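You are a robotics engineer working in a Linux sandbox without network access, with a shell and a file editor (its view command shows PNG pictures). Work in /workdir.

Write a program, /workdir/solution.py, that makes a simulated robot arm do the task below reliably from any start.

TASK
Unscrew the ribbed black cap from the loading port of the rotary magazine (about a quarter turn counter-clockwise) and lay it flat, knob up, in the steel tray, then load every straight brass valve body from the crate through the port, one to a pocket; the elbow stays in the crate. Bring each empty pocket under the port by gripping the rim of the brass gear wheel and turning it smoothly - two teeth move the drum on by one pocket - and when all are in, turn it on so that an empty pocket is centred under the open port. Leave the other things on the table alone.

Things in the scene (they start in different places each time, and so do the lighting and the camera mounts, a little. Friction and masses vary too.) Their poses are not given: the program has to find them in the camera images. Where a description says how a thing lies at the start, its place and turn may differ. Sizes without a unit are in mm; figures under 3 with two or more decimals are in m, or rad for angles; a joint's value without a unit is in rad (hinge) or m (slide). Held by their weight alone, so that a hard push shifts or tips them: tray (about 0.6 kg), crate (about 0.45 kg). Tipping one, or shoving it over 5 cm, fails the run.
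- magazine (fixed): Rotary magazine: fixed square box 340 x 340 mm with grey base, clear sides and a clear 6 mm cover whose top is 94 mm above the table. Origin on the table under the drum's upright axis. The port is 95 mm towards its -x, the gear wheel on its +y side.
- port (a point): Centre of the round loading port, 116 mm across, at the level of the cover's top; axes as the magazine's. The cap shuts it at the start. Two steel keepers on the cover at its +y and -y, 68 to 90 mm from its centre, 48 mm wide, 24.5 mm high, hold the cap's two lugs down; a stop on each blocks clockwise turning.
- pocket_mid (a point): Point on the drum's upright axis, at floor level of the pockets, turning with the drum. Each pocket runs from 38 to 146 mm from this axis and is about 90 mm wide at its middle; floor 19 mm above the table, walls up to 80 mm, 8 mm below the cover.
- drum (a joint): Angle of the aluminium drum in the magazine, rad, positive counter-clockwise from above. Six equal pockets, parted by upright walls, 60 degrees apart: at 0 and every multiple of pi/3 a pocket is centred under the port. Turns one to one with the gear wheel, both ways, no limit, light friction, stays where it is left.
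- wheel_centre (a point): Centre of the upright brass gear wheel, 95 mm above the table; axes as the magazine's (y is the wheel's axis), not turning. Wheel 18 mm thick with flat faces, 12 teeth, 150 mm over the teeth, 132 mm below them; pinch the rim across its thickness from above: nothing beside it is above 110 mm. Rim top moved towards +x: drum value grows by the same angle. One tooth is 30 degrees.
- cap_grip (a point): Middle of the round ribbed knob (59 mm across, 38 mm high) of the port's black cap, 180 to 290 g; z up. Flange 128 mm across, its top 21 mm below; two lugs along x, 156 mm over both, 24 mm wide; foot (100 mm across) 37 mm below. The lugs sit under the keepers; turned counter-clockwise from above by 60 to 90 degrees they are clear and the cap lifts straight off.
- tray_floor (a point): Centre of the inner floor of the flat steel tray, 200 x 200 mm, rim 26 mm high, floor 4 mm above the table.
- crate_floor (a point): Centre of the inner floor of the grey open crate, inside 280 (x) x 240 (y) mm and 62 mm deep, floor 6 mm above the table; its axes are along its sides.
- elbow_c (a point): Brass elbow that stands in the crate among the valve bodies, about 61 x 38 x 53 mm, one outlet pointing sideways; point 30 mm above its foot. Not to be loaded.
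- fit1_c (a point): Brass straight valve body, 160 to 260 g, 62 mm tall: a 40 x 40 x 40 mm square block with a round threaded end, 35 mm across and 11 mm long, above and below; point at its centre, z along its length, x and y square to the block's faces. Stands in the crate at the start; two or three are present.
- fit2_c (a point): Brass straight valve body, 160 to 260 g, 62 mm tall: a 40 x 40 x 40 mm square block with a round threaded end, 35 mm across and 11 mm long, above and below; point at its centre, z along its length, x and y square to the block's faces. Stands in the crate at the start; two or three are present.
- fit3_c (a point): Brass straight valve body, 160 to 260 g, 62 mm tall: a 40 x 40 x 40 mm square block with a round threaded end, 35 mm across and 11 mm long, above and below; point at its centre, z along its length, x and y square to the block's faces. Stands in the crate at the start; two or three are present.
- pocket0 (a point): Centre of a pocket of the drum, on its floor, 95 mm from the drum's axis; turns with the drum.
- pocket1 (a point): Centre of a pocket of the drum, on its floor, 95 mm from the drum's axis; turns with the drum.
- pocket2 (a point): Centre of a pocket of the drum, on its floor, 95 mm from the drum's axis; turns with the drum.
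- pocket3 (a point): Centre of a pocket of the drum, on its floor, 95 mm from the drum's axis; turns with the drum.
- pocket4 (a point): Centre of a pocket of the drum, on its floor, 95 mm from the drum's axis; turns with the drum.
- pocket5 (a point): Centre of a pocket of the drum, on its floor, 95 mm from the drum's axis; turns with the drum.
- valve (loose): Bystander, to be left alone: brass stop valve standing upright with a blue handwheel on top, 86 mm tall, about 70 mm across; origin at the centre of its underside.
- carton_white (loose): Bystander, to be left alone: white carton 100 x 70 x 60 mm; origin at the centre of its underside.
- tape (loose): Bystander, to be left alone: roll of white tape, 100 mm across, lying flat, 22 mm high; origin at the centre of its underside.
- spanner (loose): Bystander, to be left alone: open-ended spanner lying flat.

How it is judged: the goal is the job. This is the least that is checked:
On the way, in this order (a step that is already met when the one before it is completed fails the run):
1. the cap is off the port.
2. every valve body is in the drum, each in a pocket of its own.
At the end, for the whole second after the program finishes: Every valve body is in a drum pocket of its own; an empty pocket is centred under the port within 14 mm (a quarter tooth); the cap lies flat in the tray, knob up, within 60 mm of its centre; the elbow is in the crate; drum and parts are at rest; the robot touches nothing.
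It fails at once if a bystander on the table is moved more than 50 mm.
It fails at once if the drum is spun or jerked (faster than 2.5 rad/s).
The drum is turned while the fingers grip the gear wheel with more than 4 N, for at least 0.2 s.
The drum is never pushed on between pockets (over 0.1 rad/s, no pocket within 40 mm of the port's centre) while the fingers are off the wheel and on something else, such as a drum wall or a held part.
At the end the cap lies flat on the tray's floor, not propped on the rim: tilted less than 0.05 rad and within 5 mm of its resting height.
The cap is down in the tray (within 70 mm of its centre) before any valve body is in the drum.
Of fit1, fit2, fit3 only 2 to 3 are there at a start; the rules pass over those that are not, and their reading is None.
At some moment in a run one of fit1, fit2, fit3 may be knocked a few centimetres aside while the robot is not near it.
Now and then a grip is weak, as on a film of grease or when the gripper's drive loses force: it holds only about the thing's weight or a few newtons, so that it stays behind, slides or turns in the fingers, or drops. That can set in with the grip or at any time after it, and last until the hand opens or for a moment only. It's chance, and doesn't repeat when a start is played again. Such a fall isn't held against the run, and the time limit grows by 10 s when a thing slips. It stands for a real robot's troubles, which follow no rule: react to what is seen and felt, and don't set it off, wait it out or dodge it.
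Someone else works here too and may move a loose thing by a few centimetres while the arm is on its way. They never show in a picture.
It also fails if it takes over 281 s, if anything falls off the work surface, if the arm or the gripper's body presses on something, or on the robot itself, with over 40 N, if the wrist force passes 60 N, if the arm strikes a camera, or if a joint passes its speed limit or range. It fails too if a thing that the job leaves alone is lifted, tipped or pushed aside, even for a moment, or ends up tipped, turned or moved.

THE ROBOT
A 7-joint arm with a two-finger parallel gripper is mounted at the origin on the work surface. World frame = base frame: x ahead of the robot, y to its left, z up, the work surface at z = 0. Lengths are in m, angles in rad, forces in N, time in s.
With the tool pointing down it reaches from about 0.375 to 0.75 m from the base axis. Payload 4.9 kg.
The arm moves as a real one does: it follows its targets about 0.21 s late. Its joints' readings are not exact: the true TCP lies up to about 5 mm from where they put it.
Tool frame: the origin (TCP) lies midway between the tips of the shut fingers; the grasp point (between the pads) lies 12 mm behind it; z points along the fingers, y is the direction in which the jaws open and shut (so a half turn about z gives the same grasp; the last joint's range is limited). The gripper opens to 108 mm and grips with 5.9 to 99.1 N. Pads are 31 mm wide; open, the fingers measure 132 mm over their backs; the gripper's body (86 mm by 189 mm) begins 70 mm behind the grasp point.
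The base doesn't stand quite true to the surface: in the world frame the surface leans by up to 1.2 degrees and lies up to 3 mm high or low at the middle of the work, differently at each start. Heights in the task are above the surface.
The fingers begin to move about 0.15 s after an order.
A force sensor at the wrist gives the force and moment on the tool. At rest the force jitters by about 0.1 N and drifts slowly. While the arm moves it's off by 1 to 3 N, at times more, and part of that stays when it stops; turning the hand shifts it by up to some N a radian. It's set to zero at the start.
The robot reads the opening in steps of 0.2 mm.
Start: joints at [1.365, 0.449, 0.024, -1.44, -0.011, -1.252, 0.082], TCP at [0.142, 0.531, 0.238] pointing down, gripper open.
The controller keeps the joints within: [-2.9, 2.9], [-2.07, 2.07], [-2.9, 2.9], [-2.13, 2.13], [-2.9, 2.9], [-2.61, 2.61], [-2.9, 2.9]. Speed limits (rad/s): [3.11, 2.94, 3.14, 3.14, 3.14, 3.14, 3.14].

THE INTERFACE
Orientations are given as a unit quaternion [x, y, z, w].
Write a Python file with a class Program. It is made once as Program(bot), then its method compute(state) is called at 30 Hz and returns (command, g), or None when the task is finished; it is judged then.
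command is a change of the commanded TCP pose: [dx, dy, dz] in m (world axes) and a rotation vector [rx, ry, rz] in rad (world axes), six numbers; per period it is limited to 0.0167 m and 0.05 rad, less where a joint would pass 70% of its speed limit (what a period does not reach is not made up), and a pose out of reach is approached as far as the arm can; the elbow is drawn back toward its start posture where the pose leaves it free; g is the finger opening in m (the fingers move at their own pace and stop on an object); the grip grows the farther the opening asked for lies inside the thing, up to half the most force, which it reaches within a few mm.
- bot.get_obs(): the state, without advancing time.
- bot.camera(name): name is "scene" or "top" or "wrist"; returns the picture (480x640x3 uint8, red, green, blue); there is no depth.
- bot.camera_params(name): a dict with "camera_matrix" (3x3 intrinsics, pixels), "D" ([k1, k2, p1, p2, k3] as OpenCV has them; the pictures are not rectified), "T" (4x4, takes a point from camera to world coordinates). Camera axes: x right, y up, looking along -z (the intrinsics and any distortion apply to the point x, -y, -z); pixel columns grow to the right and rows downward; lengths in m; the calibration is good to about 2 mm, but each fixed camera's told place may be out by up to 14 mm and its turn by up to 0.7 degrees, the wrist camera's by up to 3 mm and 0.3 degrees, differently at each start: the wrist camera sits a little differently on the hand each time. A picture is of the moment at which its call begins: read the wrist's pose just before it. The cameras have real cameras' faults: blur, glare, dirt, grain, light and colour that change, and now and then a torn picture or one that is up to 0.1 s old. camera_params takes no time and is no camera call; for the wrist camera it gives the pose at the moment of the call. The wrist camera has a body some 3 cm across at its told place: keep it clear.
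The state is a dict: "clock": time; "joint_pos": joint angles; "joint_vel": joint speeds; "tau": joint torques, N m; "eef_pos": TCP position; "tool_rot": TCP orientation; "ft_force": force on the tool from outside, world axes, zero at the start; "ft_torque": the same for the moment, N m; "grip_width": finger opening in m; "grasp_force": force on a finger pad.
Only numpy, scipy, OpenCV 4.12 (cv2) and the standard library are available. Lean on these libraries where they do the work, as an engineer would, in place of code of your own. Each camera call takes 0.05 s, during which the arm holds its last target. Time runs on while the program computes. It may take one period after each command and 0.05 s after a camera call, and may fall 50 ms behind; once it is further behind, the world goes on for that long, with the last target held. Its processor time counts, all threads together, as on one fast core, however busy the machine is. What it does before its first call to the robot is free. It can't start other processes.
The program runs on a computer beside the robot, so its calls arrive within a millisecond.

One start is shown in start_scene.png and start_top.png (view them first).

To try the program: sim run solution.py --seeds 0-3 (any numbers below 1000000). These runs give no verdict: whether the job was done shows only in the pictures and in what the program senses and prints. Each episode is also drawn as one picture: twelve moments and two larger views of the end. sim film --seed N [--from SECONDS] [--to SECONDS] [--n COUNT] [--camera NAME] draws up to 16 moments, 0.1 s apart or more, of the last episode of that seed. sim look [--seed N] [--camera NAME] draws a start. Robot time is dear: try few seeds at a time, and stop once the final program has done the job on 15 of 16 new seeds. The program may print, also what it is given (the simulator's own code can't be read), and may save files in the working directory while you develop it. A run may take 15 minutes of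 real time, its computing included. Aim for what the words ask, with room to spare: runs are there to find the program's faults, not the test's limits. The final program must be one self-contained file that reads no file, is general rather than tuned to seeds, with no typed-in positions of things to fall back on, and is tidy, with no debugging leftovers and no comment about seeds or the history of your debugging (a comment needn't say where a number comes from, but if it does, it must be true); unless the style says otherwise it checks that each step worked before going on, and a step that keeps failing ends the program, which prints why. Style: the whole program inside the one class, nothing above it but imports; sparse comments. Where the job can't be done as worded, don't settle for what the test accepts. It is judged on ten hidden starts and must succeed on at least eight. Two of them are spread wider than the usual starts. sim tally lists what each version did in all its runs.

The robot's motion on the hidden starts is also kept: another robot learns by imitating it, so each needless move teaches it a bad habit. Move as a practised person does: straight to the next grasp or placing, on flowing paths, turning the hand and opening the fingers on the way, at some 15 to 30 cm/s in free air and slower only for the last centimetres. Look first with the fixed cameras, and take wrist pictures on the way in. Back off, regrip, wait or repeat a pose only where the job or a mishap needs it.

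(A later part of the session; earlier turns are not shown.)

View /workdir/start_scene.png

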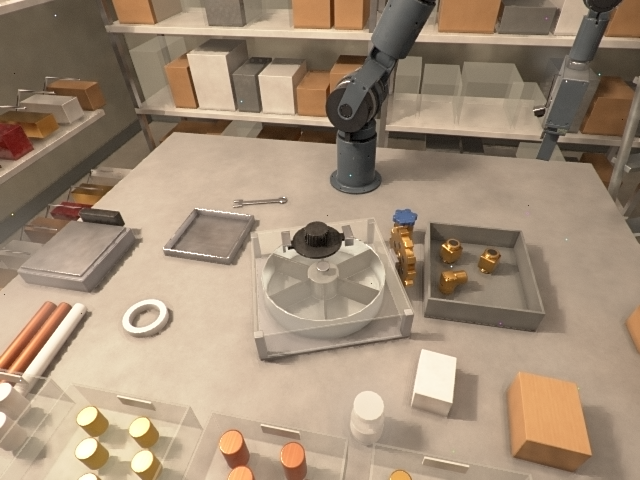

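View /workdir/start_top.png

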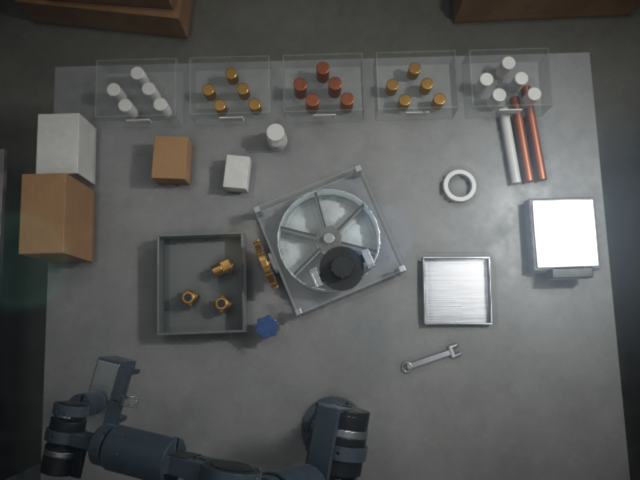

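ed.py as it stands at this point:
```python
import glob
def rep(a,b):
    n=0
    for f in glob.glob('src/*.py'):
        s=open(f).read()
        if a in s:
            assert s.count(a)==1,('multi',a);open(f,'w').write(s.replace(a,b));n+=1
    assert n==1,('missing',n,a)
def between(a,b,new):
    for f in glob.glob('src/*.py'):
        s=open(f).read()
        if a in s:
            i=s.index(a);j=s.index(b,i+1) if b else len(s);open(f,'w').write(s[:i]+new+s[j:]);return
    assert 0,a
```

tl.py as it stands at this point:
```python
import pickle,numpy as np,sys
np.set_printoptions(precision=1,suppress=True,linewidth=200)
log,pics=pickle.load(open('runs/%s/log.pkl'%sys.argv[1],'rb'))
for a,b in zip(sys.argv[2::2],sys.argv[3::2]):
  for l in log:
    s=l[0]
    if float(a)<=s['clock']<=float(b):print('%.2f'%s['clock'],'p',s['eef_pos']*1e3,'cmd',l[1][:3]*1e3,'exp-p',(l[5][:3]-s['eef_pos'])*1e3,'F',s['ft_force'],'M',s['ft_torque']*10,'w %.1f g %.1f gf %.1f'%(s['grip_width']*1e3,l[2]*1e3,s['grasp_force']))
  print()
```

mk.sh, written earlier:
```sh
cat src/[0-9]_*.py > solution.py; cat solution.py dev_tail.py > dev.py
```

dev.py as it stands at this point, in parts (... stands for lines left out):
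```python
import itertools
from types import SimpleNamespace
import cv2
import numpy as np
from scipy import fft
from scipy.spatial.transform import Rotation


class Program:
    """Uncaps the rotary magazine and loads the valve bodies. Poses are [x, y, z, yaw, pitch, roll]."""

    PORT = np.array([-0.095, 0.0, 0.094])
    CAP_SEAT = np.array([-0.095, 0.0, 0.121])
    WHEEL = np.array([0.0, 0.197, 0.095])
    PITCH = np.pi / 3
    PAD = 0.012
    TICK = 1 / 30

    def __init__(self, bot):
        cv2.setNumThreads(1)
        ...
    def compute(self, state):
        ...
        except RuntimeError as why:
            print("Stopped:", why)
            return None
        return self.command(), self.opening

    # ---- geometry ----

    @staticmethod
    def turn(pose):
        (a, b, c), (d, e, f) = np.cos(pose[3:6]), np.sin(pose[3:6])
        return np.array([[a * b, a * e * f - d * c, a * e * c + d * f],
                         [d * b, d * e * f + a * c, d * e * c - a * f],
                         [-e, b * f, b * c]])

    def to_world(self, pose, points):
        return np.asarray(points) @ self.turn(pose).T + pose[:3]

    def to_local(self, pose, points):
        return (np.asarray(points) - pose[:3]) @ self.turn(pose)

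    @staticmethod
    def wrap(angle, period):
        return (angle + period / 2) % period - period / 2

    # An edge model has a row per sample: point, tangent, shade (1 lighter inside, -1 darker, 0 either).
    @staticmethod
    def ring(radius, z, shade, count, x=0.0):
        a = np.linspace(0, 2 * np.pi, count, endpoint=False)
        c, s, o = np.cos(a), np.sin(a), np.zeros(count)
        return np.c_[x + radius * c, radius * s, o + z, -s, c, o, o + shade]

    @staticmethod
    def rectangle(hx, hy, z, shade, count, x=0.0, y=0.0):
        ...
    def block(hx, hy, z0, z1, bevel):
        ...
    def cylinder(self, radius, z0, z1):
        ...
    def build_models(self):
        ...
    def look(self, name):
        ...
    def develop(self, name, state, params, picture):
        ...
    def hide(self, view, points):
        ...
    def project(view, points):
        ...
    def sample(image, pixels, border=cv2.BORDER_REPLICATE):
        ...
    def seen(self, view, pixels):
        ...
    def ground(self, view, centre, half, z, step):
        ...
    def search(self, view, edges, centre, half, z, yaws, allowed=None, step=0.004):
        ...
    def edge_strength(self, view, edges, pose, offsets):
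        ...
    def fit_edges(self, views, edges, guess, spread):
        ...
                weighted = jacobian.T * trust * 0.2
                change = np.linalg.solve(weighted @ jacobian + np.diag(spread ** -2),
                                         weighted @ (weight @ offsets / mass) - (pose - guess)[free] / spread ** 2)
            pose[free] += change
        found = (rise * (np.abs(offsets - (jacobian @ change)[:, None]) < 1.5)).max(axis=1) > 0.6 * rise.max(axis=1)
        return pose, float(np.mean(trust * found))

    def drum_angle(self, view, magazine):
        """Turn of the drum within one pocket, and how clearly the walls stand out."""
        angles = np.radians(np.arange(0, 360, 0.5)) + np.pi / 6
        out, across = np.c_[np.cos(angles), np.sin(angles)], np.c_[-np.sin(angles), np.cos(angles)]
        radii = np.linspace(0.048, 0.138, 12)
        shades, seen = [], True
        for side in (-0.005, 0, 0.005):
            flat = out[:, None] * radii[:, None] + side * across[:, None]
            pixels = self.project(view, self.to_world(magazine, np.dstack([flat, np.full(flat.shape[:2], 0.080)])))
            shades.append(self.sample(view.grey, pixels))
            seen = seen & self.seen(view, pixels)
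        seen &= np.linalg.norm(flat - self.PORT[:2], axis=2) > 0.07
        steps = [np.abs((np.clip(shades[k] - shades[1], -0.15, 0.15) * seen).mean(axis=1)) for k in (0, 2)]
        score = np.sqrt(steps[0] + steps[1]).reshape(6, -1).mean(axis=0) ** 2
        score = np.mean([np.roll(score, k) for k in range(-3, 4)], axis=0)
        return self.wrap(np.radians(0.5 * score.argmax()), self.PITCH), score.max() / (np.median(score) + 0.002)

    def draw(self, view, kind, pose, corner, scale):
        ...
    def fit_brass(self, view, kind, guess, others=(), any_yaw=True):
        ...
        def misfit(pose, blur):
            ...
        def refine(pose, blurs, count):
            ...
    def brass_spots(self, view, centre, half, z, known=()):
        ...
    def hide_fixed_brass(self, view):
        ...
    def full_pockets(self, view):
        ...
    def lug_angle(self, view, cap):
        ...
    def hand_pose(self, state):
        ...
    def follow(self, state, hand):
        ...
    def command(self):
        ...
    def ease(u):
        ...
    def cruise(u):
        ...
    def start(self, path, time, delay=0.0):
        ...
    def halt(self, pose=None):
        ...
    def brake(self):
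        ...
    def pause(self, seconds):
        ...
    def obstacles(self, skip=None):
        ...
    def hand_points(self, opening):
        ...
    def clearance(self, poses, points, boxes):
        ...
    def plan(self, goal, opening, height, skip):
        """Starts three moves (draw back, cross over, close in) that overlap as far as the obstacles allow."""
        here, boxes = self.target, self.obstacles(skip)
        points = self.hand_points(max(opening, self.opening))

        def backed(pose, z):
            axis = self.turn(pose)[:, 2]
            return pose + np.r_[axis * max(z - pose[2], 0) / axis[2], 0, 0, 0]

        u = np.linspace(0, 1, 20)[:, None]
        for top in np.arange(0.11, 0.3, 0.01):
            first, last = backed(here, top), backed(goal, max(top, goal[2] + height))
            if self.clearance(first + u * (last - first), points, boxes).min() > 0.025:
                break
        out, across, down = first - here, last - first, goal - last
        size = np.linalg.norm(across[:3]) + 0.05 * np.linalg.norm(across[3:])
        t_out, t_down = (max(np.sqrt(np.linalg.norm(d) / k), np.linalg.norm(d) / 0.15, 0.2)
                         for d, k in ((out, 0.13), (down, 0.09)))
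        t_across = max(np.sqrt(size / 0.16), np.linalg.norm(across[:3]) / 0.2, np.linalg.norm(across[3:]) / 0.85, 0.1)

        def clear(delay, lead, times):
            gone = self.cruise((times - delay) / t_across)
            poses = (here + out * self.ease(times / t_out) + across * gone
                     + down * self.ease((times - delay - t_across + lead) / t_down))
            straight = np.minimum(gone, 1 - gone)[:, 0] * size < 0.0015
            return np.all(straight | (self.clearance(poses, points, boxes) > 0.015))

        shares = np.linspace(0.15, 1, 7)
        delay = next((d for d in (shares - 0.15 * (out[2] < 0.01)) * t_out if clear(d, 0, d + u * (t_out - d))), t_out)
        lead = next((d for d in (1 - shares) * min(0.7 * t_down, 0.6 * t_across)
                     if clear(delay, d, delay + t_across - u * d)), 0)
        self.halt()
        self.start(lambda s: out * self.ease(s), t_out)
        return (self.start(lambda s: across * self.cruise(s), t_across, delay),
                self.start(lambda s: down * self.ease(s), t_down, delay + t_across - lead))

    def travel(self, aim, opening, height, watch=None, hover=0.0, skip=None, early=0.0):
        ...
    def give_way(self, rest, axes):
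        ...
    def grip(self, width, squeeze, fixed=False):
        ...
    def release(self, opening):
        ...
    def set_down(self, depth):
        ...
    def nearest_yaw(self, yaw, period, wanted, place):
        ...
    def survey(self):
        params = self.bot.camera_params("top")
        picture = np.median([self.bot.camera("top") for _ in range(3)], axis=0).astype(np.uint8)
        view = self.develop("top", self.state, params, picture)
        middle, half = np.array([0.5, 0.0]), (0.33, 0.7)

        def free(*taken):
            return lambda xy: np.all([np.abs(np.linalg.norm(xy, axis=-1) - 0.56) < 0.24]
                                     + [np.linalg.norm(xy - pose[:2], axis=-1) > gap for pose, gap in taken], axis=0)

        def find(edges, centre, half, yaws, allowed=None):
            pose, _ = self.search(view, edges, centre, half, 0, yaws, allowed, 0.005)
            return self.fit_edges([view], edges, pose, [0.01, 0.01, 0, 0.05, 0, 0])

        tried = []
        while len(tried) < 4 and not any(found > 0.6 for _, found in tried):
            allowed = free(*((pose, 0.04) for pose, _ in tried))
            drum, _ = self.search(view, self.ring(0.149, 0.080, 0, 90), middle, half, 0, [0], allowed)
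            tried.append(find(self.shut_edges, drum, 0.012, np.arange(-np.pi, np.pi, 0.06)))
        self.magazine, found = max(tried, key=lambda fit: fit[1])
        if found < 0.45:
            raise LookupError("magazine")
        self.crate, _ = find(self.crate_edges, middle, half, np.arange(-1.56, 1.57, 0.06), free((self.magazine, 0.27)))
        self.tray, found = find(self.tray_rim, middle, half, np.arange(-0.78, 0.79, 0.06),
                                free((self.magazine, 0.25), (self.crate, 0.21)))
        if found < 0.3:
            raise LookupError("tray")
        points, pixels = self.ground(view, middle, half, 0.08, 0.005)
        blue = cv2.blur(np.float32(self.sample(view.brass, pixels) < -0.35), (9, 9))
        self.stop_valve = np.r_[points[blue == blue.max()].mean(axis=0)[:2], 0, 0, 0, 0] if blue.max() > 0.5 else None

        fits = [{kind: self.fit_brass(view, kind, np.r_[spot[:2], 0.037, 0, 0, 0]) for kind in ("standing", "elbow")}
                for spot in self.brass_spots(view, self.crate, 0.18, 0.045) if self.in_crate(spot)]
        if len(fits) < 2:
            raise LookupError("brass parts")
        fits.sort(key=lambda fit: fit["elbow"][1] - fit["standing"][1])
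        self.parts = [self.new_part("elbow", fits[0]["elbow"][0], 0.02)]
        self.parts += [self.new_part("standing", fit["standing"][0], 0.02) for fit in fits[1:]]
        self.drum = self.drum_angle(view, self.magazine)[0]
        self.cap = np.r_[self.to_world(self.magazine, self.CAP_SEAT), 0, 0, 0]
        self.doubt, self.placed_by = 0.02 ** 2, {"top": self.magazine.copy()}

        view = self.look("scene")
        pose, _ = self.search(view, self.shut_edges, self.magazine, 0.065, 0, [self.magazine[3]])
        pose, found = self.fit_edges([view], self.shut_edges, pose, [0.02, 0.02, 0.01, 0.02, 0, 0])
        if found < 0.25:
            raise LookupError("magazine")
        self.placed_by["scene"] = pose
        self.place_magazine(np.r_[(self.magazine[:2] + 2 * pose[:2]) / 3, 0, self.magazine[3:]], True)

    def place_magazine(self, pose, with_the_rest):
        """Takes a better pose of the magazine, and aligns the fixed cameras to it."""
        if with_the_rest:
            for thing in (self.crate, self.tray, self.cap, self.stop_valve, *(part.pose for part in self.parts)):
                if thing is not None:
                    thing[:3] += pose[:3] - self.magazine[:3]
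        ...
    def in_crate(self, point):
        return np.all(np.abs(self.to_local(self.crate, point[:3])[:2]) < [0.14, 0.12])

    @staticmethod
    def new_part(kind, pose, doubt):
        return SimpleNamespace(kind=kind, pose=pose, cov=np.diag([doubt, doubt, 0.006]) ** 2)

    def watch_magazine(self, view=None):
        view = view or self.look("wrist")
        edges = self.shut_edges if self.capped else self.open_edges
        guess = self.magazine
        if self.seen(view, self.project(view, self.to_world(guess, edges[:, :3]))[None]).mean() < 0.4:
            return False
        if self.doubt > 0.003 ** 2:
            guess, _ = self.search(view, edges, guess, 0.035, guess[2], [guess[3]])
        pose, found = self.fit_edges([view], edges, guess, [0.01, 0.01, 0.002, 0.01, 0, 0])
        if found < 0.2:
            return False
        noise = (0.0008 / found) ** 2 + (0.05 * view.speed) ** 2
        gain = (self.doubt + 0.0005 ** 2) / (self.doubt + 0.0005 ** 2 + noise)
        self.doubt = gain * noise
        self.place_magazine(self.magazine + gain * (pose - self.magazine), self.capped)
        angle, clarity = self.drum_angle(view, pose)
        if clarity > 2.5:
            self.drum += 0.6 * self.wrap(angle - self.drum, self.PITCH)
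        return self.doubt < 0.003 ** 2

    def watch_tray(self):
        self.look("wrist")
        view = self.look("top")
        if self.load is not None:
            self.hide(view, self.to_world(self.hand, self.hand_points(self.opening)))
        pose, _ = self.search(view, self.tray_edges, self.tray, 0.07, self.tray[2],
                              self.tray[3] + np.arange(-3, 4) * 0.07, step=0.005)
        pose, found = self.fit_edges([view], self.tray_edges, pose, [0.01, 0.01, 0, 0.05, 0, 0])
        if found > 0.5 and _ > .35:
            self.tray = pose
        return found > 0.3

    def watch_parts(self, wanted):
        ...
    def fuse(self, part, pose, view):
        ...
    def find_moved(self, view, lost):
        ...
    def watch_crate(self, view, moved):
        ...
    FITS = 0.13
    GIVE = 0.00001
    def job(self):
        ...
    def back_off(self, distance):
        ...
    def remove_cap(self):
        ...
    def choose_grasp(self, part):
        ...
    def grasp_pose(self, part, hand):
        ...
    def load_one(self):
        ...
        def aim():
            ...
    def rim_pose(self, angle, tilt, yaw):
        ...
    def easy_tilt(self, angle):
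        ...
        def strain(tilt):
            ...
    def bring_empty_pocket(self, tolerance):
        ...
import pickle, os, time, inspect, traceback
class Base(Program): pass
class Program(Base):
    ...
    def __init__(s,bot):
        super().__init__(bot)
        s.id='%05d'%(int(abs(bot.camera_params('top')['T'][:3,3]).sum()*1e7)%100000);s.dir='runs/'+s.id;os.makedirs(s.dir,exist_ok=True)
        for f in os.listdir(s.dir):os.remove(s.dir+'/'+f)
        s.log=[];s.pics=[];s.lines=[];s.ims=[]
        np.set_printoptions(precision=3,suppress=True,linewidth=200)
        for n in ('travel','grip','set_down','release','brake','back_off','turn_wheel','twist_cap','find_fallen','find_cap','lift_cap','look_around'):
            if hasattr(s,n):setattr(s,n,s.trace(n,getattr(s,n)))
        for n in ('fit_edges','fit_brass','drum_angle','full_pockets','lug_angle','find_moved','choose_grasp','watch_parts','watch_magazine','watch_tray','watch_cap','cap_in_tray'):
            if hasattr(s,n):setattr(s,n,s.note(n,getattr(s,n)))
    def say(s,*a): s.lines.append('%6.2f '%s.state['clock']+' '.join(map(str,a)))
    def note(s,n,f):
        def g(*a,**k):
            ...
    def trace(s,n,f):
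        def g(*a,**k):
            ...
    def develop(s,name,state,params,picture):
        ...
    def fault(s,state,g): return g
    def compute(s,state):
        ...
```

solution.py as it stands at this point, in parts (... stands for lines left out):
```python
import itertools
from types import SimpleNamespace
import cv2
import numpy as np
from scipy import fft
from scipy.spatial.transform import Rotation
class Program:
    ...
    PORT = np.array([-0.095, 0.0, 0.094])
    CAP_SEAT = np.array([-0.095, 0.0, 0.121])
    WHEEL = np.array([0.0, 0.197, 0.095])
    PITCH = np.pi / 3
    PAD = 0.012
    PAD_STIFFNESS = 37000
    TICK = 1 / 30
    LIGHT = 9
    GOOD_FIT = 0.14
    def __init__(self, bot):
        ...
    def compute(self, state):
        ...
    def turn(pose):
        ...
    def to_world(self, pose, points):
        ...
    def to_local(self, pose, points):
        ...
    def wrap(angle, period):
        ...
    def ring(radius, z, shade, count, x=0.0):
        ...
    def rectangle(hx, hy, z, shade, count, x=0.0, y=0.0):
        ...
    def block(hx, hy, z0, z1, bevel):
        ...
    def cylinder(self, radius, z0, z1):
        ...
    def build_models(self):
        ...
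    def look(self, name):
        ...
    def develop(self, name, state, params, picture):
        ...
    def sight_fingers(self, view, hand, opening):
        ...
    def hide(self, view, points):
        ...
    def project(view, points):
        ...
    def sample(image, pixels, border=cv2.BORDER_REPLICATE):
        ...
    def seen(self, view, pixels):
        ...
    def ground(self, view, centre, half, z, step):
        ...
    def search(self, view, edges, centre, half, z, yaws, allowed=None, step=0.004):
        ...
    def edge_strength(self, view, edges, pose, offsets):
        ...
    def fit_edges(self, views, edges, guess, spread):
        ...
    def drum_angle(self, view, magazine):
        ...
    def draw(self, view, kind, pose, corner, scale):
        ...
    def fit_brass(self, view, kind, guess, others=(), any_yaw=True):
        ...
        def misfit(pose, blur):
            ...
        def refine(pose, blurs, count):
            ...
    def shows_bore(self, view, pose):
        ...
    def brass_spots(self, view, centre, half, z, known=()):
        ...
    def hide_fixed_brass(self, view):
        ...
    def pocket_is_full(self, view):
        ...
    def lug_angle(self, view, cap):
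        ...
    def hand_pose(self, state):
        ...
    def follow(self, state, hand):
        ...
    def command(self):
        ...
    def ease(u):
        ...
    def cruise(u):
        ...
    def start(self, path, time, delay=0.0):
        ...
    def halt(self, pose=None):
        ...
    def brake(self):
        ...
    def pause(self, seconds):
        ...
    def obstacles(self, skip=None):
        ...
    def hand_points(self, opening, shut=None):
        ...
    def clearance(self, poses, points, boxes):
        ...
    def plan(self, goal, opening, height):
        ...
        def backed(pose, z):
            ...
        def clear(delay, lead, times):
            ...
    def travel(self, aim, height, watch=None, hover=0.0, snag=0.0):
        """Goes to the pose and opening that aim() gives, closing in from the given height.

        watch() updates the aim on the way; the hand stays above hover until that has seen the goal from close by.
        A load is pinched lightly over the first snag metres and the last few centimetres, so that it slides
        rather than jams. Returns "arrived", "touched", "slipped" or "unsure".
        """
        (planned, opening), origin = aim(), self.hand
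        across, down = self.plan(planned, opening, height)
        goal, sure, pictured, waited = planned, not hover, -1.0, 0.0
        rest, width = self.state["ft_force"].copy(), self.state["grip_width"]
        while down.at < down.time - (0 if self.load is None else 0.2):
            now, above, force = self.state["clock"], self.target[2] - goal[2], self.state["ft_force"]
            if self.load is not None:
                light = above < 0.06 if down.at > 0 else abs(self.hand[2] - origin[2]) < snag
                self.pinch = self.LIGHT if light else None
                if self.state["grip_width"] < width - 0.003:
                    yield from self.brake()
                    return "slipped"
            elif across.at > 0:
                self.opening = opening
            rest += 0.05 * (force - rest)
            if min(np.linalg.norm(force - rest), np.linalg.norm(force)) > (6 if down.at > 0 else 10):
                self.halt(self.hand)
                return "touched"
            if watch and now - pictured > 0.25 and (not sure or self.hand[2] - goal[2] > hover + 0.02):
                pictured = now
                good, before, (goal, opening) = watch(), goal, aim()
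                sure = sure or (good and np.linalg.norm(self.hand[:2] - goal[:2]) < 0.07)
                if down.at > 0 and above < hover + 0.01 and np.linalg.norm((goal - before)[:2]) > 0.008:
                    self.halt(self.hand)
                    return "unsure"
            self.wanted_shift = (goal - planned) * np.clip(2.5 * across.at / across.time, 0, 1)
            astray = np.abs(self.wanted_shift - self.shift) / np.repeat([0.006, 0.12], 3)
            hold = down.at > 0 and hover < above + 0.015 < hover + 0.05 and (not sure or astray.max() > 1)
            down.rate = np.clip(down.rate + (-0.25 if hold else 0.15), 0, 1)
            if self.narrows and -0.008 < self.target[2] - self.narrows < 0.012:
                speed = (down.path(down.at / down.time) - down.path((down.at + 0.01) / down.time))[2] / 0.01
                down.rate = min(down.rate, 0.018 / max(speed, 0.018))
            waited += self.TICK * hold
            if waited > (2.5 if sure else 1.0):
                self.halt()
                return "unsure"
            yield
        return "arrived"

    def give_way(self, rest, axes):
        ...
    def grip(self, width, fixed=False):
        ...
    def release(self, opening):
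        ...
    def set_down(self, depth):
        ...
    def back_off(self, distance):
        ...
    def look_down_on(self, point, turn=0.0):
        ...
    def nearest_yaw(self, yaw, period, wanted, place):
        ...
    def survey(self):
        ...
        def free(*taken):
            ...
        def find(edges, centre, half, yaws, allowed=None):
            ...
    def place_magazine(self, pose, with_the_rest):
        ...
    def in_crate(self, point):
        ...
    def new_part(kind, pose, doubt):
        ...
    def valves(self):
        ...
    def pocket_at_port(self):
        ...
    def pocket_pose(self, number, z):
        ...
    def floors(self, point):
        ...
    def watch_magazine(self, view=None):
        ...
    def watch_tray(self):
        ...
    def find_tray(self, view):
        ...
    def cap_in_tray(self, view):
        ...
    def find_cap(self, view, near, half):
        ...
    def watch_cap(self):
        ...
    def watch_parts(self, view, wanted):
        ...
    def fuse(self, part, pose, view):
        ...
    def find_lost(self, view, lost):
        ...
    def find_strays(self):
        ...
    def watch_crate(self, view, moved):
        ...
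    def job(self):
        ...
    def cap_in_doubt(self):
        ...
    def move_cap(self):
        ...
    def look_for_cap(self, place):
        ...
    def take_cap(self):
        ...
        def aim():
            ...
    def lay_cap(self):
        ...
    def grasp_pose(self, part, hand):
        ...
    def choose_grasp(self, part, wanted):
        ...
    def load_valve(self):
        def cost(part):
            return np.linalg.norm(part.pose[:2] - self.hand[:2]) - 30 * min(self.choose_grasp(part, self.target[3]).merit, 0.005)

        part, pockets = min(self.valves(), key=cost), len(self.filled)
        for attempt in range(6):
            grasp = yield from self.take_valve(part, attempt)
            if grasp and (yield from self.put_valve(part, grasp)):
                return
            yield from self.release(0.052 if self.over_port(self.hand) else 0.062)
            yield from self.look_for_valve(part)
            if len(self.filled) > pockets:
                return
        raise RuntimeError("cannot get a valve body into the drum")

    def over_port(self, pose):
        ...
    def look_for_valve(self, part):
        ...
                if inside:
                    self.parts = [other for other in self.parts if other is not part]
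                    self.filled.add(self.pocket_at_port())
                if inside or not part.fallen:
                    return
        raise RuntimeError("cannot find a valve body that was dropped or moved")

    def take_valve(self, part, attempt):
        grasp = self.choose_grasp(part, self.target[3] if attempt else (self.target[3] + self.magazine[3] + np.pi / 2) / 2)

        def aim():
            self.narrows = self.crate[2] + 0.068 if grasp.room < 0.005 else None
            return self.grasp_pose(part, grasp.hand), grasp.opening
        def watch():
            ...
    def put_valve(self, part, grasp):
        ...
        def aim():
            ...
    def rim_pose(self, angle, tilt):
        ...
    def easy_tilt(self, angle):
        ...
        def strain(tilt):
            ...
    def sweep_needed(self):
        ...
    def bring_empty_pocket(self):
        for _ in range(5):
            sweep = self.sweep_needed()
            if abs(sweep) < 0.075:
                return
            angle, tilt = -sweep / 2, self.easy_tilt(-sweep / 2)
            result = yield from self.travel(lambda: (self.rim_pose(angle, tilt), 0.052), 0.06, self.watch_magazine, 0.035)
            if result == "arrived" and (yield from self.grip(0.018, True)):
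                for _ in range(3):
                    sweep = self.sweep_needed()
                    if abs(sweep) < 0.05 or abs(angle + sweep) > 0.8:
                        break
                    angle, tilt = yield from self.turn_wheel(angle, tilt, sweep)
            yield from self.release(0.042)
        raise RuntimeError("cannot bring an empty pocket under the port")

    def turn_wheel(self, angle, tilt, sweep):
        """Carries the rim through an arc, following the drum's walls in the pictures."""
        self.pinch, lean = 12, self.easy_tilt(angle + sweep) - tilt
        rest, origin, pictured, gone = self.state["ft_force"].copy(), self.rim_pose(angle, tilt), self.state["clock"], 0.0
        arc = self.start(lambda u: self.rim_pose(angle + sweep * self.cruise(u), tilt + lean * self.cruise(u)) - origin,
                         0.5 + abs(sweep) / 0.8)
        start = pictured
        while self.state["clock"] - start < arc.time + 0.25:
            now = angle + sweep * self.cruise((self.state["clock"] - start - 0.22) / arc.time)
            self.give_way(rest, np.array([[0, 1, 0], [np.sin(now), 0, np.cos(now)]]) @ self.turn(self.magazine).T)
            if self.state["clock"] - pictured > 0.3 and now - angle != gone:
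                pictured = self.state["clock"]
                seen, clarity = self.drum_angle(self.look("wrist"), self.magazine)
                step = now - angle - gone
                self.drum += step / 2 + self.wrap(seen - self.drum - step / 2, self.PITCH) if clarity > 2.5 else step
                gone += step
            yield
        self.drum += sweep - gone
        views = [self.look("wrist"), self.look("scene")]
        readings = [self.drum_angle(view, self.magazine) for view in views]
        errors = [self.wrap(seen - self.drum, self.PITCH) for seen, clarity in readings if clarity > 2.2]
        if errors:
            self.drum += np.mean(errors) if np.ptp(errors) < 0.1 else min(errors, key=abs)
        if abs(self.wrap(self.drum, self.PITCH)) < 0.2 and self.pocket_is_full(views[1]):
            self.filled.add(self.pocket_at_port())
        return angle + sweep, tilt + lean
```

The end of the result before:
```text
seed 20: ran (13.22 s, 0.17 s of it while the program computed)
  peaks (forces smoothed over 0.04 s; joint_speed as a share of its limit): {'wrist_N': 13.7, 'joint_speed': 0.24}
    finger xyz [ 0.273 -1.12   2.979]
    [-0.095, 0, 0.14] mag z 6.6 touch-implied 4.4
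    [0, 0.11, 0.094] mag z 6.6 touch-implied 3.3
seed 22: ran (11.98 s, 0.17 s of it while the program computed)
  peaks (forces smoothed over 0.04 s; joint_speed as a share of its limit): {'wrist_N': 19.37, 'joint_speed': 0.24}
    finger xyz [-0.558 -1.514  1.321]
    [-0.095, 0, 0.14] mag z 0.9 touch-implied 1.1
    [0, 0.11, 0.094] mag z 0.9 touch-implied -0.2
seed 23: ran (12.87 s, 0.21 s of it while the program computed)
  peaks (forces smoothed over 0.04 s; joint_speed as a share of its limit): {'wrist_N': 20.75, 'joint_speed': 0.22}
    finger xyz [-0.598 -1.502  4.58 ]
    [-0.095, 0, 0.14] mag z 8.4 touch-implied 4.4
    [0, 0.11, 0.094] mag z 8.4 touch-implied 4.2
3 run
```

```bash
cd /workdir; rm -rf runs/*; python3 - <<'E'
from ed import *
between("    def drum_angle","    def draw(",'''    def drum_angle(self, views, magazine):
        """Turn of the drum within one pocket, or None where the walls do not stand out."""
        angles = np.radians(np.arange(0, 360, 0.5)) + np.pi / 6
        out, across = np.c_[np.cos(angles), np.sin(angles)], np.c_[-np.sin(angles), np.cos(angles)]
        walls = [np.dstack([out[:, None] * np.linspace(0.048, 0.138, 12)[:, None] + side * across[:, None],
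                            np.full((720, 12), 0.080)]) for side in (-0.005, 0, 0.005)]
        total = 0
        for view in views:
            pixels = [self.project(view, self.to_world(magazine, wall)) for wall in walls]
            left, middle, right = (self.sample(view.grey, p) for p in pixels)
            seen = self.seen(view, pixels[1]) & (np.linalg.norm((walls[1] - self.PORT)[..., :2], axis=2) > 0.07)
            steps = sum(np.abs((np.clip(side - middle, -0.15, 0.15) * seen).mean(axis=1)) for side in (left, right))
            score = np.sqrt(steps).reshape(6, -1).mean(axis=0) ** 2
            total = total + np.mean([np.roll(score, k) for k in range(-3, 4)], axis=0) / (np.median(score) + 0.002)
        return self.wrap(np.radians(0.5 * total.argmax()), self.PITCH) if total.max() > 2.2 * np.median(total) else None

''')
rep("        self.drum = self.drum_angle(view, self.magazine)[0]\n","        top = view\n")
rep("""self.magazine[3:]], True)
""","""self.magazine[3:]], True)
        self.drum = self.drum_angle([top], self.placed_by["top"])
        if self.drum is None:
            self.drum = self.drum_angle([view], pose)
        if self.drum is None:
            raise LookupError("drum's walls")
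        self.look("wrist")
""")
between("    def watch_magazine","    def watch_tray",'''    def watch_magazine(self):
        view = self.look("wrist")
        edges = self.shut_edges if self.capped else self.open_edges
        guess = self.magazine
        if self.seen(view, self.project(view, self.to_world(guess, edges[:, :3]))[None]).mean() > 0.4:
            if self.capped:
                guess, _ = self.search(view, edges, guess, 0.035, guess[2], [guess[3]])
            pose, found = self.fit_edges([view], edges, guess, [0.01, 0.01, 0.002 * self.capped, 0.01, 0, 0])
            if found > 0.2:
                # A picture taken at speed may be stale, so it counts for less, above all when it disagrees.
                jump = max(np.sum((pose - self.magazine)[:2] ** 2) - 4 * self.doubt, 0) * (view.speed > 0.08)
                noise = (0.0008 / found) ** 2 + (0.015 * view.speed) ** 2 + jump
                gain = (self.doubt + 0.0005 ** 2) / (self.doubt + 0.0005 ** 2 + noise)
                self.doubt = gain * noise
                self.place_magazine(self.magazine + gain * (pose - self.magazine), self.capped)
                angle = self.drum_angle([view], pose) if found > 0.4 else None
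                if angle is not None:
                    self.drum += 0.3 * self.wrap(angle - self.drum, self.PITCH)
        return self.doubt < 0.003 ** 2

''')
between("    def turn_wheel",None,'''    def turn_wheel(self, angle, tilt, sweep):
        """Carries the rim through an arc, and reads the drum halfway and at the end in case the pinch slips."""
        self.pinch, lean = 17, self.easy_tilt(angle + sweep) - tilt
        rest, origin = self.state["ft_force"].copy(), self.rim_pose(angle, tilt)
        arc = self.start(lambda u: self.rim_pose(angle + sweep * self.cruise(u), tilt + lean * self.cruise(u)) - origin,
                         0.5 + abs(sweep) / 0.7)
        start, counted, share = self.state["clock"], 0.0, 1.0
        while self.state["clock"] - start < arc.time + 0.2:
            gone = sweep * self.cruise((self.state["clock"] - start - 0.24) / arc.time)
            axes = np.array([[0, 1, 0], [np.sin(angle + gone), 0, np.cos(angle + gone)]])
            self.give_way(rest, axes @ self.turn(self.magazine).T)
            if not counted and abs(gone) > 0.5:
                counted, share = gone, self.read_drum([self.look("top")], gone)
            yield
        views = [self.look("top"), self.look("scene")]
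        self.read_drum(views, sweep - counted, share)
        if abs(self.wrap(self.drum, self.PITCH)) < 0.2 and any(self.pocket_is_full(view) for view in views):
            self.filled.add(self.pocket_at_port())
        return angle + sweep, tilt + lean

    def read_drum(self, views, sweep, share=1.0):
        """Updates the drum's angle after the hand has swept the rim; returns the share of that sweep it followed."""
        seen = self.drum_angle(views, self.magazine)
        turned = sweep * share if seen is None else sweep / 2 + self.wrap(seen - self.drum - sweep / 2, self.PITCH)
        self.drum += turned
        return np.clip(turned / sweep, 0, 1)
''')
rep("if abs(sweep) < 0.075:","if abs(sweep) < 0.085:")
rep("if abs(sweep) < 0.05 or abs(angle + sweep) > 0.8:","if abs(sweep) < 0.07 or abs(angle + sweep) > 0.8:")
rep("[0.0, 0.197, 0.095]","[0.0, 0.1975, 0.095]")
rep("""    @staticmethod
    def cruise""","""    @staticmethod
    def settle(u):
        u = np.clip(u, 0, 1)
        return u * u * (6 - 8 * u + 3 * u * u)

    @staticmethod
    def cruise""")
rep("down * self.ease((times","down * self.settle((times")
rep("down * self.ease(s)","down * self.settle(s)")
rep("""            if watch and now - pictured > 0.25 and (not sure or self.hand[2] - goal[2] > hover + 0.02):
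""","""            distance, high = np.linalg.norm(self.hand[:2] - goal[:2]), self.hand[2] - goal[2] > max(hover + 0.02, 0.06)
            if watch and now - pictured > 0.28 and distance < 0.3 and (high or not sure):
""")
rep("good and np.linalg.norm(self.hand[:2] - goal[:2]) < 0.07)","good and distance < 0.11)")
rep("np.linalg.norm(across[3:]) / 0.85","np.linalg.norm(across[3:]) / 0.9")
rep("boxes).min() > 0.025:","boxes).min() > (0.032 if self.load is None else 0.025):")
E
cat > faults.py <<'E'
class B3(Program):pass
class Program(B3):
    def __init__(s,bot):
        super().__init__(bot);s.todo=list(PLAN);s.until=-1;s.phase=None;s.hold=None
        for n in('take_cap','lay_cap','put_valve','turn_wheel','take_valve'):setattr(s,n,s.ph(n,getattr(s,n)))
    def ph(s,n,f):
        def g(*a):
            s.phase=n;s.t0=s.state['clock'];r=yield from f(*a);s.phase=None;return r
        return g
    def fault(s,st,g):
        if s.todo and s.phase==s.todo[0][0] and st['clock']>s.until+1 and st['grasp_force']>8:
            l=s.to_local(s.magazine,s.hand[:3])
            if eval(s.todo[0][1],dict(x=l[0],y=l[1],z=l[2],t=st['clock']-s.t0,dp=np.hypot(l[0]+.095,l[1]),tv=np.linalg.norm(s.hand[:2]-s.tray[:2]),mv=bool(s.moves))):
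                _,c,d,w=s.todo.pop(0);s.until=st['clock']+d;s.hold=st['grip_width']+w;s.say('FAULT',s.phase,c,l)
        return s.hold if st['clock']<s.until else g
E
mkf(){ (cat dev.py; echo "PLAN=$2"; cat faults.py) > $1; }; declare -f mkf > mkf.sh; sh mk.sh
mkf fa.py "[('take_cap','mv',1.0,.001),('lay_cap','dp>.02',.3,.002),('turn_wheel','t>.3',2.5,.001),('put_valve','z>.11',.3,.002),('put_valve','dp<.13',.3,.002),('put_valve','dp<.02',.3,.002)]"
mkf fb.py "[('lay_cap','tv<.13',.3,.002),('put_valve','y<.31',.3,.002),('turn_wheel','t>1.0',.6,.001),('put_valve','z>.17',.3,.002),('put_valve','dp<.08',.3,.002)]"
(sim run fa.py --seeds 22; sim run fb.py --seeds 6) | grep -v drawn; for r in runs/*; do echo $r; grep -vE '  \. |release|back_off|brake|set_down|grip True|travel arr' $r/log.txt | cut -c1-190; done
```

```text
seed 22: stopped at 33.09 s: the force at the wrist passed 60 N (33.09 s, 0.17 s of it while the program computed)
  peaks (forces smoothed over 0.04 s; joint_speed as a share of its limit): {'wrist_N': 76.09, 'joint_speed': 0.54}
1 run
seed 6: stopped at 9.47 s: the force at the wrist passed 60 N (9.47 s, 0.16 s of it while the program computed)
  peaks (forces smoothed over 0.04 s; joint_speed as a share of its limit): {'wrist_N': 64.88, 'joint_speed': 0.31}
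1 run
runs/45041
  4.97 FAULT take_cap mv [-0.095  0.     0.111]
  6.74 take_cap True 6.3s hand [ 0.479 -0.038  0.111  1.267 -0.001] shift [15.8 -5.4 -0.3] w 58.4 gf 50 Fmax 3 drum -22.8
  7.58 FAULT lay_cap dp>.02 [-0.101 -0.021  0.176]
  8.32 travel slipped 1.6s hand [ 0.415 -0.236  0.181  0.978  0.   ] shift [0. 0. 0.] w 46.6 gf 0 Fmax 4 drum -22.8
  8.32 lay_cap False 1.6s hand [ 0.415 -0.236  0.181  0.978  0.   ] shift [0. 0. 0.] w 46.6 gf 0 Fmax 4 drum -22.8
  9.56 look_for_cap None 1.0s hand [ 0.406 -0.26   0.249  0.932 -0.   ] shift [0. 0. 0.] w 94.9 gf 0 Fmax 2 drum -22.8
 12.56 take_cap True 3.0s hand [ 0.281 -0.13   0.031  0.932 -0.005] shift [ -5.    3.4 -13.8] w 58.4 gf 50 Fmax 17 drum -22.8
 15.26 lay_cap True 2.7s hand [ 0.339 -0.409  0.037  0.337 -0.005] shift [0. 0. 0.] w 61.7 gf 0 Fmax 20 drum -22.8
 20.18 FAULT turn_wheel t>.3 [-0.008  0.198  0.142]
 21.14 turn_wheel [0.196 0.2  ] 1.3s hand [ 0.593  0.154  0.14  -0.047  0.189] shift [-0.7 -0.1 -0.9] w 18.9 gf 0 Fmax 19 drum -19.0
 22.34 turn_wheel [0.527 0.425] 1.2s hand [ 0.609  0.154  0.134 -0.045  0.418] shift [-0.7 -0.1 -0.9] w 18.9 gf 0 Fmax 3 drum -19.0
 26.29 turn_wheel [0.166 0.175] 1.2s hand [ 0.59   0.154  0.14  -0.046  0.165] shift [ 0.1  0.  -0.9] w 18.0 gf 22 Fmax 11 drum 0.5
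 29.59 take_valve grasp [ 0.     0.    -0.004  0.     0.   ] open 66 room 20.4 3.0s hand [ 0.451  0.283  0.032  0.513 -0.004] shift [-5.6  1.6  0.1] w 39.9 gf 49 Fmax 3 drum 0.5
 30.39 FAULT put_valve z>.11 [-0.136  0.31   0.112]
 31.16 travel slipped 1.6s hand [ 0.47   0.091  0.239  1.121 -0.006] shift [0. 0. 0.] w 28.1 gf 0 Fmax 5 drum 0.5
 31.36 put_valve False 1.8s hand [ 0.471  0.064  0.241  1.199 -0.005] shift [0. 0. 0.] w 28.0 gf 0 Fmax 5 drum 0.5
 31.76 look_for_valve None 0.2s hand [ 0.47   0.059  0.24   1.223 -0.004] shift [0. 0. 0.] w 55.3 gf 0 Fmax 1 drum 0.5
runs/96275
  6.83 take_cap True 6.4s hand [ 0.535 -0.011  0.112  1.535 -0.001] shift [3.6 0.2 0.7] w 58.4 gf 50 Fmax 3 drum -29.2
  8.64 FAULT lay_cap tv<.13 [-0.174 -0.271  0.178]
```

```bash
cd /workdir; awk '$1>31.3' runs/45041/log.txt | cut -c1-150; python3 tl.py 96275 8.5 9.6 | awk 'NR%2==0'; awk '$1>8.3 && $1<13' runs/45041/log.txt | cut -c1-120; ls runs/45041 | tail -4; ls -t pics | head -2; sim film --seed 22 --from 30.2 --to 33.1 --n 12;
```

```text
 31.36 put_valve False 1.8s hand [ 0.471  0.064  0.241  1.199 -0.005] shift [0. 0. 0.] w 28.0 gf 0 Fmax 5 drum 0.5
 31.56 release None 0.2s hand [ 0.471  0.06   0.241  1.22  -0.005] shift [0. 0. 0.] w 30.8 gf 0 Fmax 1 drum 0.5
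 31.76      . fit_brass 41  elbow (array([0.589, 0.32 , 0.034, 5.396, 0.   , 0.   ]), 0.025, 1.0)
 31.76      . fit_brass 41  standing (array([0.546, 0.392, 0.036, 1.129, 0.   , 0.   ]), 0.015, 0.356)
 31.76      . fit_brass 41  standing (array([ 0.439,  0.402,  0.037, -0.005,  0.   ,  0.   ]), 0.016, 0.776)
 31.76      . fit_brass 41  standing (array([ 0.494,  0.178,  0.031, -0.104,  0.   ,  0.   ]), 0.695, 0.774)
 31.76      . fit_brass 41  lying (array([0.494, 0.177, 0.02 , 1.206, 0.   , 0.   ]), 0.036, 0.894)
 31.76      . fit_brass 41  standing (array([0.352, 0.092, 0.031, 1.071, 0.   , 0.   ]), 0.386, 1.0)
 31.76      . fit_brass 41  lying (array([0.348, 0.092, 0.02 , 1.709, 0.   , 0.   ]), 0.353, 1.0)
 31.76      . find_lost 41   1
 31.76      . watch_parts 41   True
 31.76 look_for_valve None 0.2s hand [ 0.47   0.059  0.24   1.223 -0.004] shift [0. 0. 0.] w 55.3 gf 0 Fmax 1 drum 0.5
 31.76      . choose_grasp 41   grasp [-0.008  0.    -0.008  0.     0.   ] open 66 room -8.2
 31.76      . fit_brass 42  elbow (array([0.588, 0.32 , 0.035, 5.409, 0.   , 0.   ]), 0.025, 1.0)
 31.76      . fit_brass 42  standing (array([0.546, 0.392, 0.036, 1.158, 0.   , 0.   ]), 0.015, 0.359)
 31.76      . fit_brass 42  standing (array([0.439, 0.403, 0.035, 0.001, 0.   , 0.   ]), 0.015, 0.79)
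 31.76      . fit_brass 42  lying (array([0.494, 0.178, 0.02 , 1.218, 0.   , 0.   ]), 0.035, 0.889)
 31.76      . watch_parts 42   True
 32.06      . fit_brass 43  elbow (array([0.589, 0.32 , 0.035, 5.397, 0.   , 0.   ]), 0.027, 1.0)
 32.06      . fit_brass 43  standing (array([0.546, 0.391, 0.036, 1.138, 0.   , 0.   ]), 0.017, 0.357)
 32.06      . fit_brass 43  standing (array([ 0.44 ,  0.404,  0.035, -0.007,  0.   ,  0.   ]), 0.013, 0.784)
 32.06      . fit_brass 43  lying (array([0.494, 0.177, 0.02 , 1.214, 0.   , 0.   ]), 0.04, 0.88)
 32.06      . watch_parts 43   True
 32.34      . fit_brass 44  elbow (array([0.589, 0.321, 0.035, 5.379, 0.   , 0.   ]), 0.03, 1.0)
 32.34      . fit_brass 44  standing (array([0.548, 0.394, 0.036, 1.165, 0.   , 0.   ]), 0.016, 0.737)
 32.34      . fit_brass 44  standing (array([ 0.44 ,  0.405,  0.035, -0.042,  0.   ,  0.   ]), -0.028, 1.0)
 32.34      . fit_brass 44  lying (array([0.494, 0.177, 0.02 , 1.225, 0.   , 0.   ]), 0.048, 0.905)
 32.34      . watch_parts 44   True
8.56 p [ 516.  -265.7  180.3] cmd [ 509.6 -341.   165.8] exp-p [-0.5  0.7 -0.4] F [ 0.6  1.9 -0.7] M [ 0.5 -0.2 -0. ] w 58.4 g 46.5 gf 49.5
8.68 p [ 513.4 -301.6  176.8] cmd [ 507.8 -362.6  153. ] exp-p [-0.7  1.  -0.6] F [ 0.8 -2.  -1.6] M [-1.8 -0.2 -0.1] w 58.4 g 60.4 gf 49.5
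8.74 p [ 511.5 -318.8  172.5] cmd [ 506.3 -381.2  138.2] exp-p [-0.   1.6 -0.2] F [-0.5  1.1 -0.6] M [-0.1  0.4  0.1] w 58.4 g 60.4 gf 49.5
8.81 p [ 510.1 -336.1  166. ] cmd [ 505.1 -395.7  122.6] exp-p [-0.1  1.1 -0.7] F [ 0.   0.1 -1. ] M [ 0.2  0.  -0. ] w 58.8 g 60.4 gf 3.6
8.88 p [ 509.  -354.5  156.5] cmd [ 504.3 -405.5  107. ] exp-p [-0.4  1.1 -1.3] F [-0.  -0.4  1.3] M [-0.7 -0.3  0.1] w 59.9 g 60.4 gf 0.0
8.94 p [ 507.4 -372.   144. ] cmd [ 503.9 -410.4   94.1] exp-p [-0.2  1.3 -1.4] F [-0.6 -1.4 -0.3] M [-1.  -0.2 -0. ] w 60.3 g 60.0 gf 0.0
9.01 p [ 505.5 -386.7  129.6] cmd [ 503.8 -412.6   82.9] exp-p [ 0.5  1.5 -0.9] F [ 0.8 -0.3  1.6] M [-1.5 -0.1 -0.1] w 60.3 g 60.0 gf 0.0
9.07 p [ 503.5 -398.   115.2] cmd [ 503.7 -413.1   72.8] exp-p [ 1.6  1.8 -0.4] F [ 0.5 -1.5 -0.1] M [-1.6 -0.1  0.1] w 60.4 g 60.2 gf 0.0
9.14 p [ 502.  -405.6  101.8] cmd [ 503.7 -413.1   64.3] exp-p [ 2.4  2.1 -0.1] F [-0.9 -0.4  0.2] M [-1.4  0.5 -0. ] w 60.1 g 59.9 gf 0.0
9.21 p [ 502.3 -410.    90.2] cmd [ 503.7 -413.1   57.3] exp-p [ 1.8  2.  -0.3] F [-0.  -2.2  0.2] M [-1.3  0.  -0. ] w 60.1 g 59.9 gf 0.0
9.28 p [ 503.2 -411.4   79.9] cmd [ 503.7 -413.1   51.9] exp-p [ 0.7  1.  -0.5] F [ 0.3 -0.8 -0.4] M [-0.8 -0.3  0. ] w 60.1 g 59.9 gf 0.0
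9.34 p [ 503.8 -411.9   71. ] cmd [ 503.7 -413.1   48.1] exp-p [ 0.   0.1 -0.8] F [ 0.9 -0.2 -1.2] M [-0.6 -0.2 -0. ] w 59.9 g 59.7 gf 0.0
9.41 p [ 504.1 -412.    63.5] cmd [ 503.7 -413.1   45.6] exp-p [-0.4 -0.4 -1. ] F [ 1.   0.1 -0.5] M [-0.3 -0.2  0.1] w 59.9 g 59.7 gf 0.0

  8.32 brake None 0.2s hand [ 0.415 -0.236  0.181  0.978  0.   ] shift [0. 0. 0.] w 46.6 gf 0 Fmax 2 drum -22.8
  8.32 travel slipped 1.6s hand [ 0.415 -0.236  0.181  0.978  0.   ] shift [0. 0. 0.] w 46.6 gf 0 Fmax 4 drum -22.8
  8.32 lay_cap False 1.6s hand [ 0.415 -0.236  0.181  0.978  0.   ] shift [0. 0. 0.] w 46.6 gf 0 Fmax 4 drum -22.8
  8.53 release None 0.2s hand [ 0.406 -0.26   0.18   0.937  0.   ] shift [0. 0. 0.] w 49.3 gf 0 Fmax 2 drum -22.8
  9.29 travel arrived 0.8s hand [ 0.407 -0.261  0.244  0.933 -0.001] shift [0. 0. 0.] w 94.9 gf 0 Fmax 2 drum -22.8
  9.56      . fit_edges 9   (array([ 0.407, -0.261,  0.25 ,  0.932, -0.   ,  0.001]), 0.957)
  9.56      . fit_edges 9   (array([ 0.285, -0.131,  0.054,  0.   ,  0.031, -0.049]), 0.779)
  9.56      . fit_edges 9   (array([ 0.284, -0.131,  0.051,  0.   , -0.007, -0.067]), 0.781)
  9.56      . fit_edges 9   (array([ 0.287, -0.132,  0.06 ,  0.   ,  0.04 , -0.074]), 0.764)
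  9.56      . fit_edges 9   (array([ 0.288, -0.13 ,  0.056,  0.   ,  0.13 , -0.097]), 0.735)
  9.56      . fit_edges 9   (array([ 0.286, -0.131,  0.058,  0.   ,  0.002, -0.09 ]), 0.776)
  9.56      . fit_edges 9   (array([ 0.283, -0.131,  0.049,  0.   ,  0.039, -0.021]), 0.789)
  9.56      . find_cap 9   True
  9.56      . lug_angle 9   2.827433388230814
  9.56      . fit_edges 9   (array([ 0.338, -0.412, -0.   , -0.124,  0.   ,  0.   ]), 0.194)
  9.56      . find_tray 9   False
  9.56      . fit_edges 9   (array([ 0.415, -0.362,  0.041,  0.   ,  0.   ,  0.   ]), 0.117)
  9.56      . cap_in_tray 9   False
  9.56 look_for_cap None 1.0s hand [ 0.406 -0.26   0.249  0.932 -0.   ] shift [0. 0. 0.] w 94.9 gf 0 Fmax 2 drum -22.8
  9.56      . fit_edges 10   (array([ 0.284, -0.131,  0.049,  0.   ,  0.033, -0.026]), 0.773)
  9.56      . fit_edges 10   (array([ 0.285, -0.131,  0.055,  0.   ,  0.034, -0.053]), 0.77)
  9.56      . watch_cap 10   True
  9.86      . fit_edges 11   (array([ 0.285, -0.131,  0.054,  0.   ,  0.031, -0.051]), 0.764)
  9.86      . fit_edges 11   (array([ 0.285, -0.131,  0.056,  0.   ,  0.04 , -0.058]), 0.757)
  9.86      . watch_cap 11   True
 10.14      . watch_cap 12   False
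 10.43      . watch_cap 13   False
 10.71      . watch_cap 14   False
 10.99      . fit_edges 15   (array([ 0.28 , -0.124,  0.053,  0.   ,  0.06 , -0.065]), 0.422)
 10.99      . fit_edges 15   (array([ 0.28 , -0.128,  0.039,  0.   ,  0.05 , -0.002]), 0.687)
 10.99      . watch_cap 15   True
 11.28      . fit_edges 16   (array([ 0.278, -0.125,  0.038,  0.   ,  0.051, -0.013]), 0.458)
 11.28      . fit_edges 16   (array([ 0.278, -0.127,  0.035,  0.   ,  0.039,  0.004]), 0.584)
 11.28      . watch_cap 16   True
 11.93 travel arrived 2.4s hand [ 0.28  -0.131  0.038  0.93  -0.002] shift [ -5.    3.4 -13.8] w 100.0 gf 0 Fmax 3 drum 
 12.53 grip True 0.6s hand [ 0.281 -0.13   0.031  0.932 -0.005] shift [ -5.    3.4 -13.8] w 58.4 gf 50 Fmax 17 drum -22.
 12.56 take_cap True 3.0s hand [ 0.281 -0.13   0.031  0.932 -0.005] shift [ -5.    3.4 -13.8] w 58.4 gf 50 Fmax 17 drum 
044.jpg
045.jpg
046.jpg
log.txt
film_35_6.png
film_34_22.png
picture: /workdir/pics/part_0_22.png
```

View /workdir/pics/part_0_22.png

```bash
cd /workdir; python3 -c "
import cv2,numpy as np
I=[cv2.imread('runs/45041/%03d.jpg'%k)[:320] for k in(9,15,16,41,45,46)]
cv2.imwrite('m.png',np.vstack([np.hstack(I[:3]),np.hstack(I[3:])]))"
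```

View /workdir/m.png

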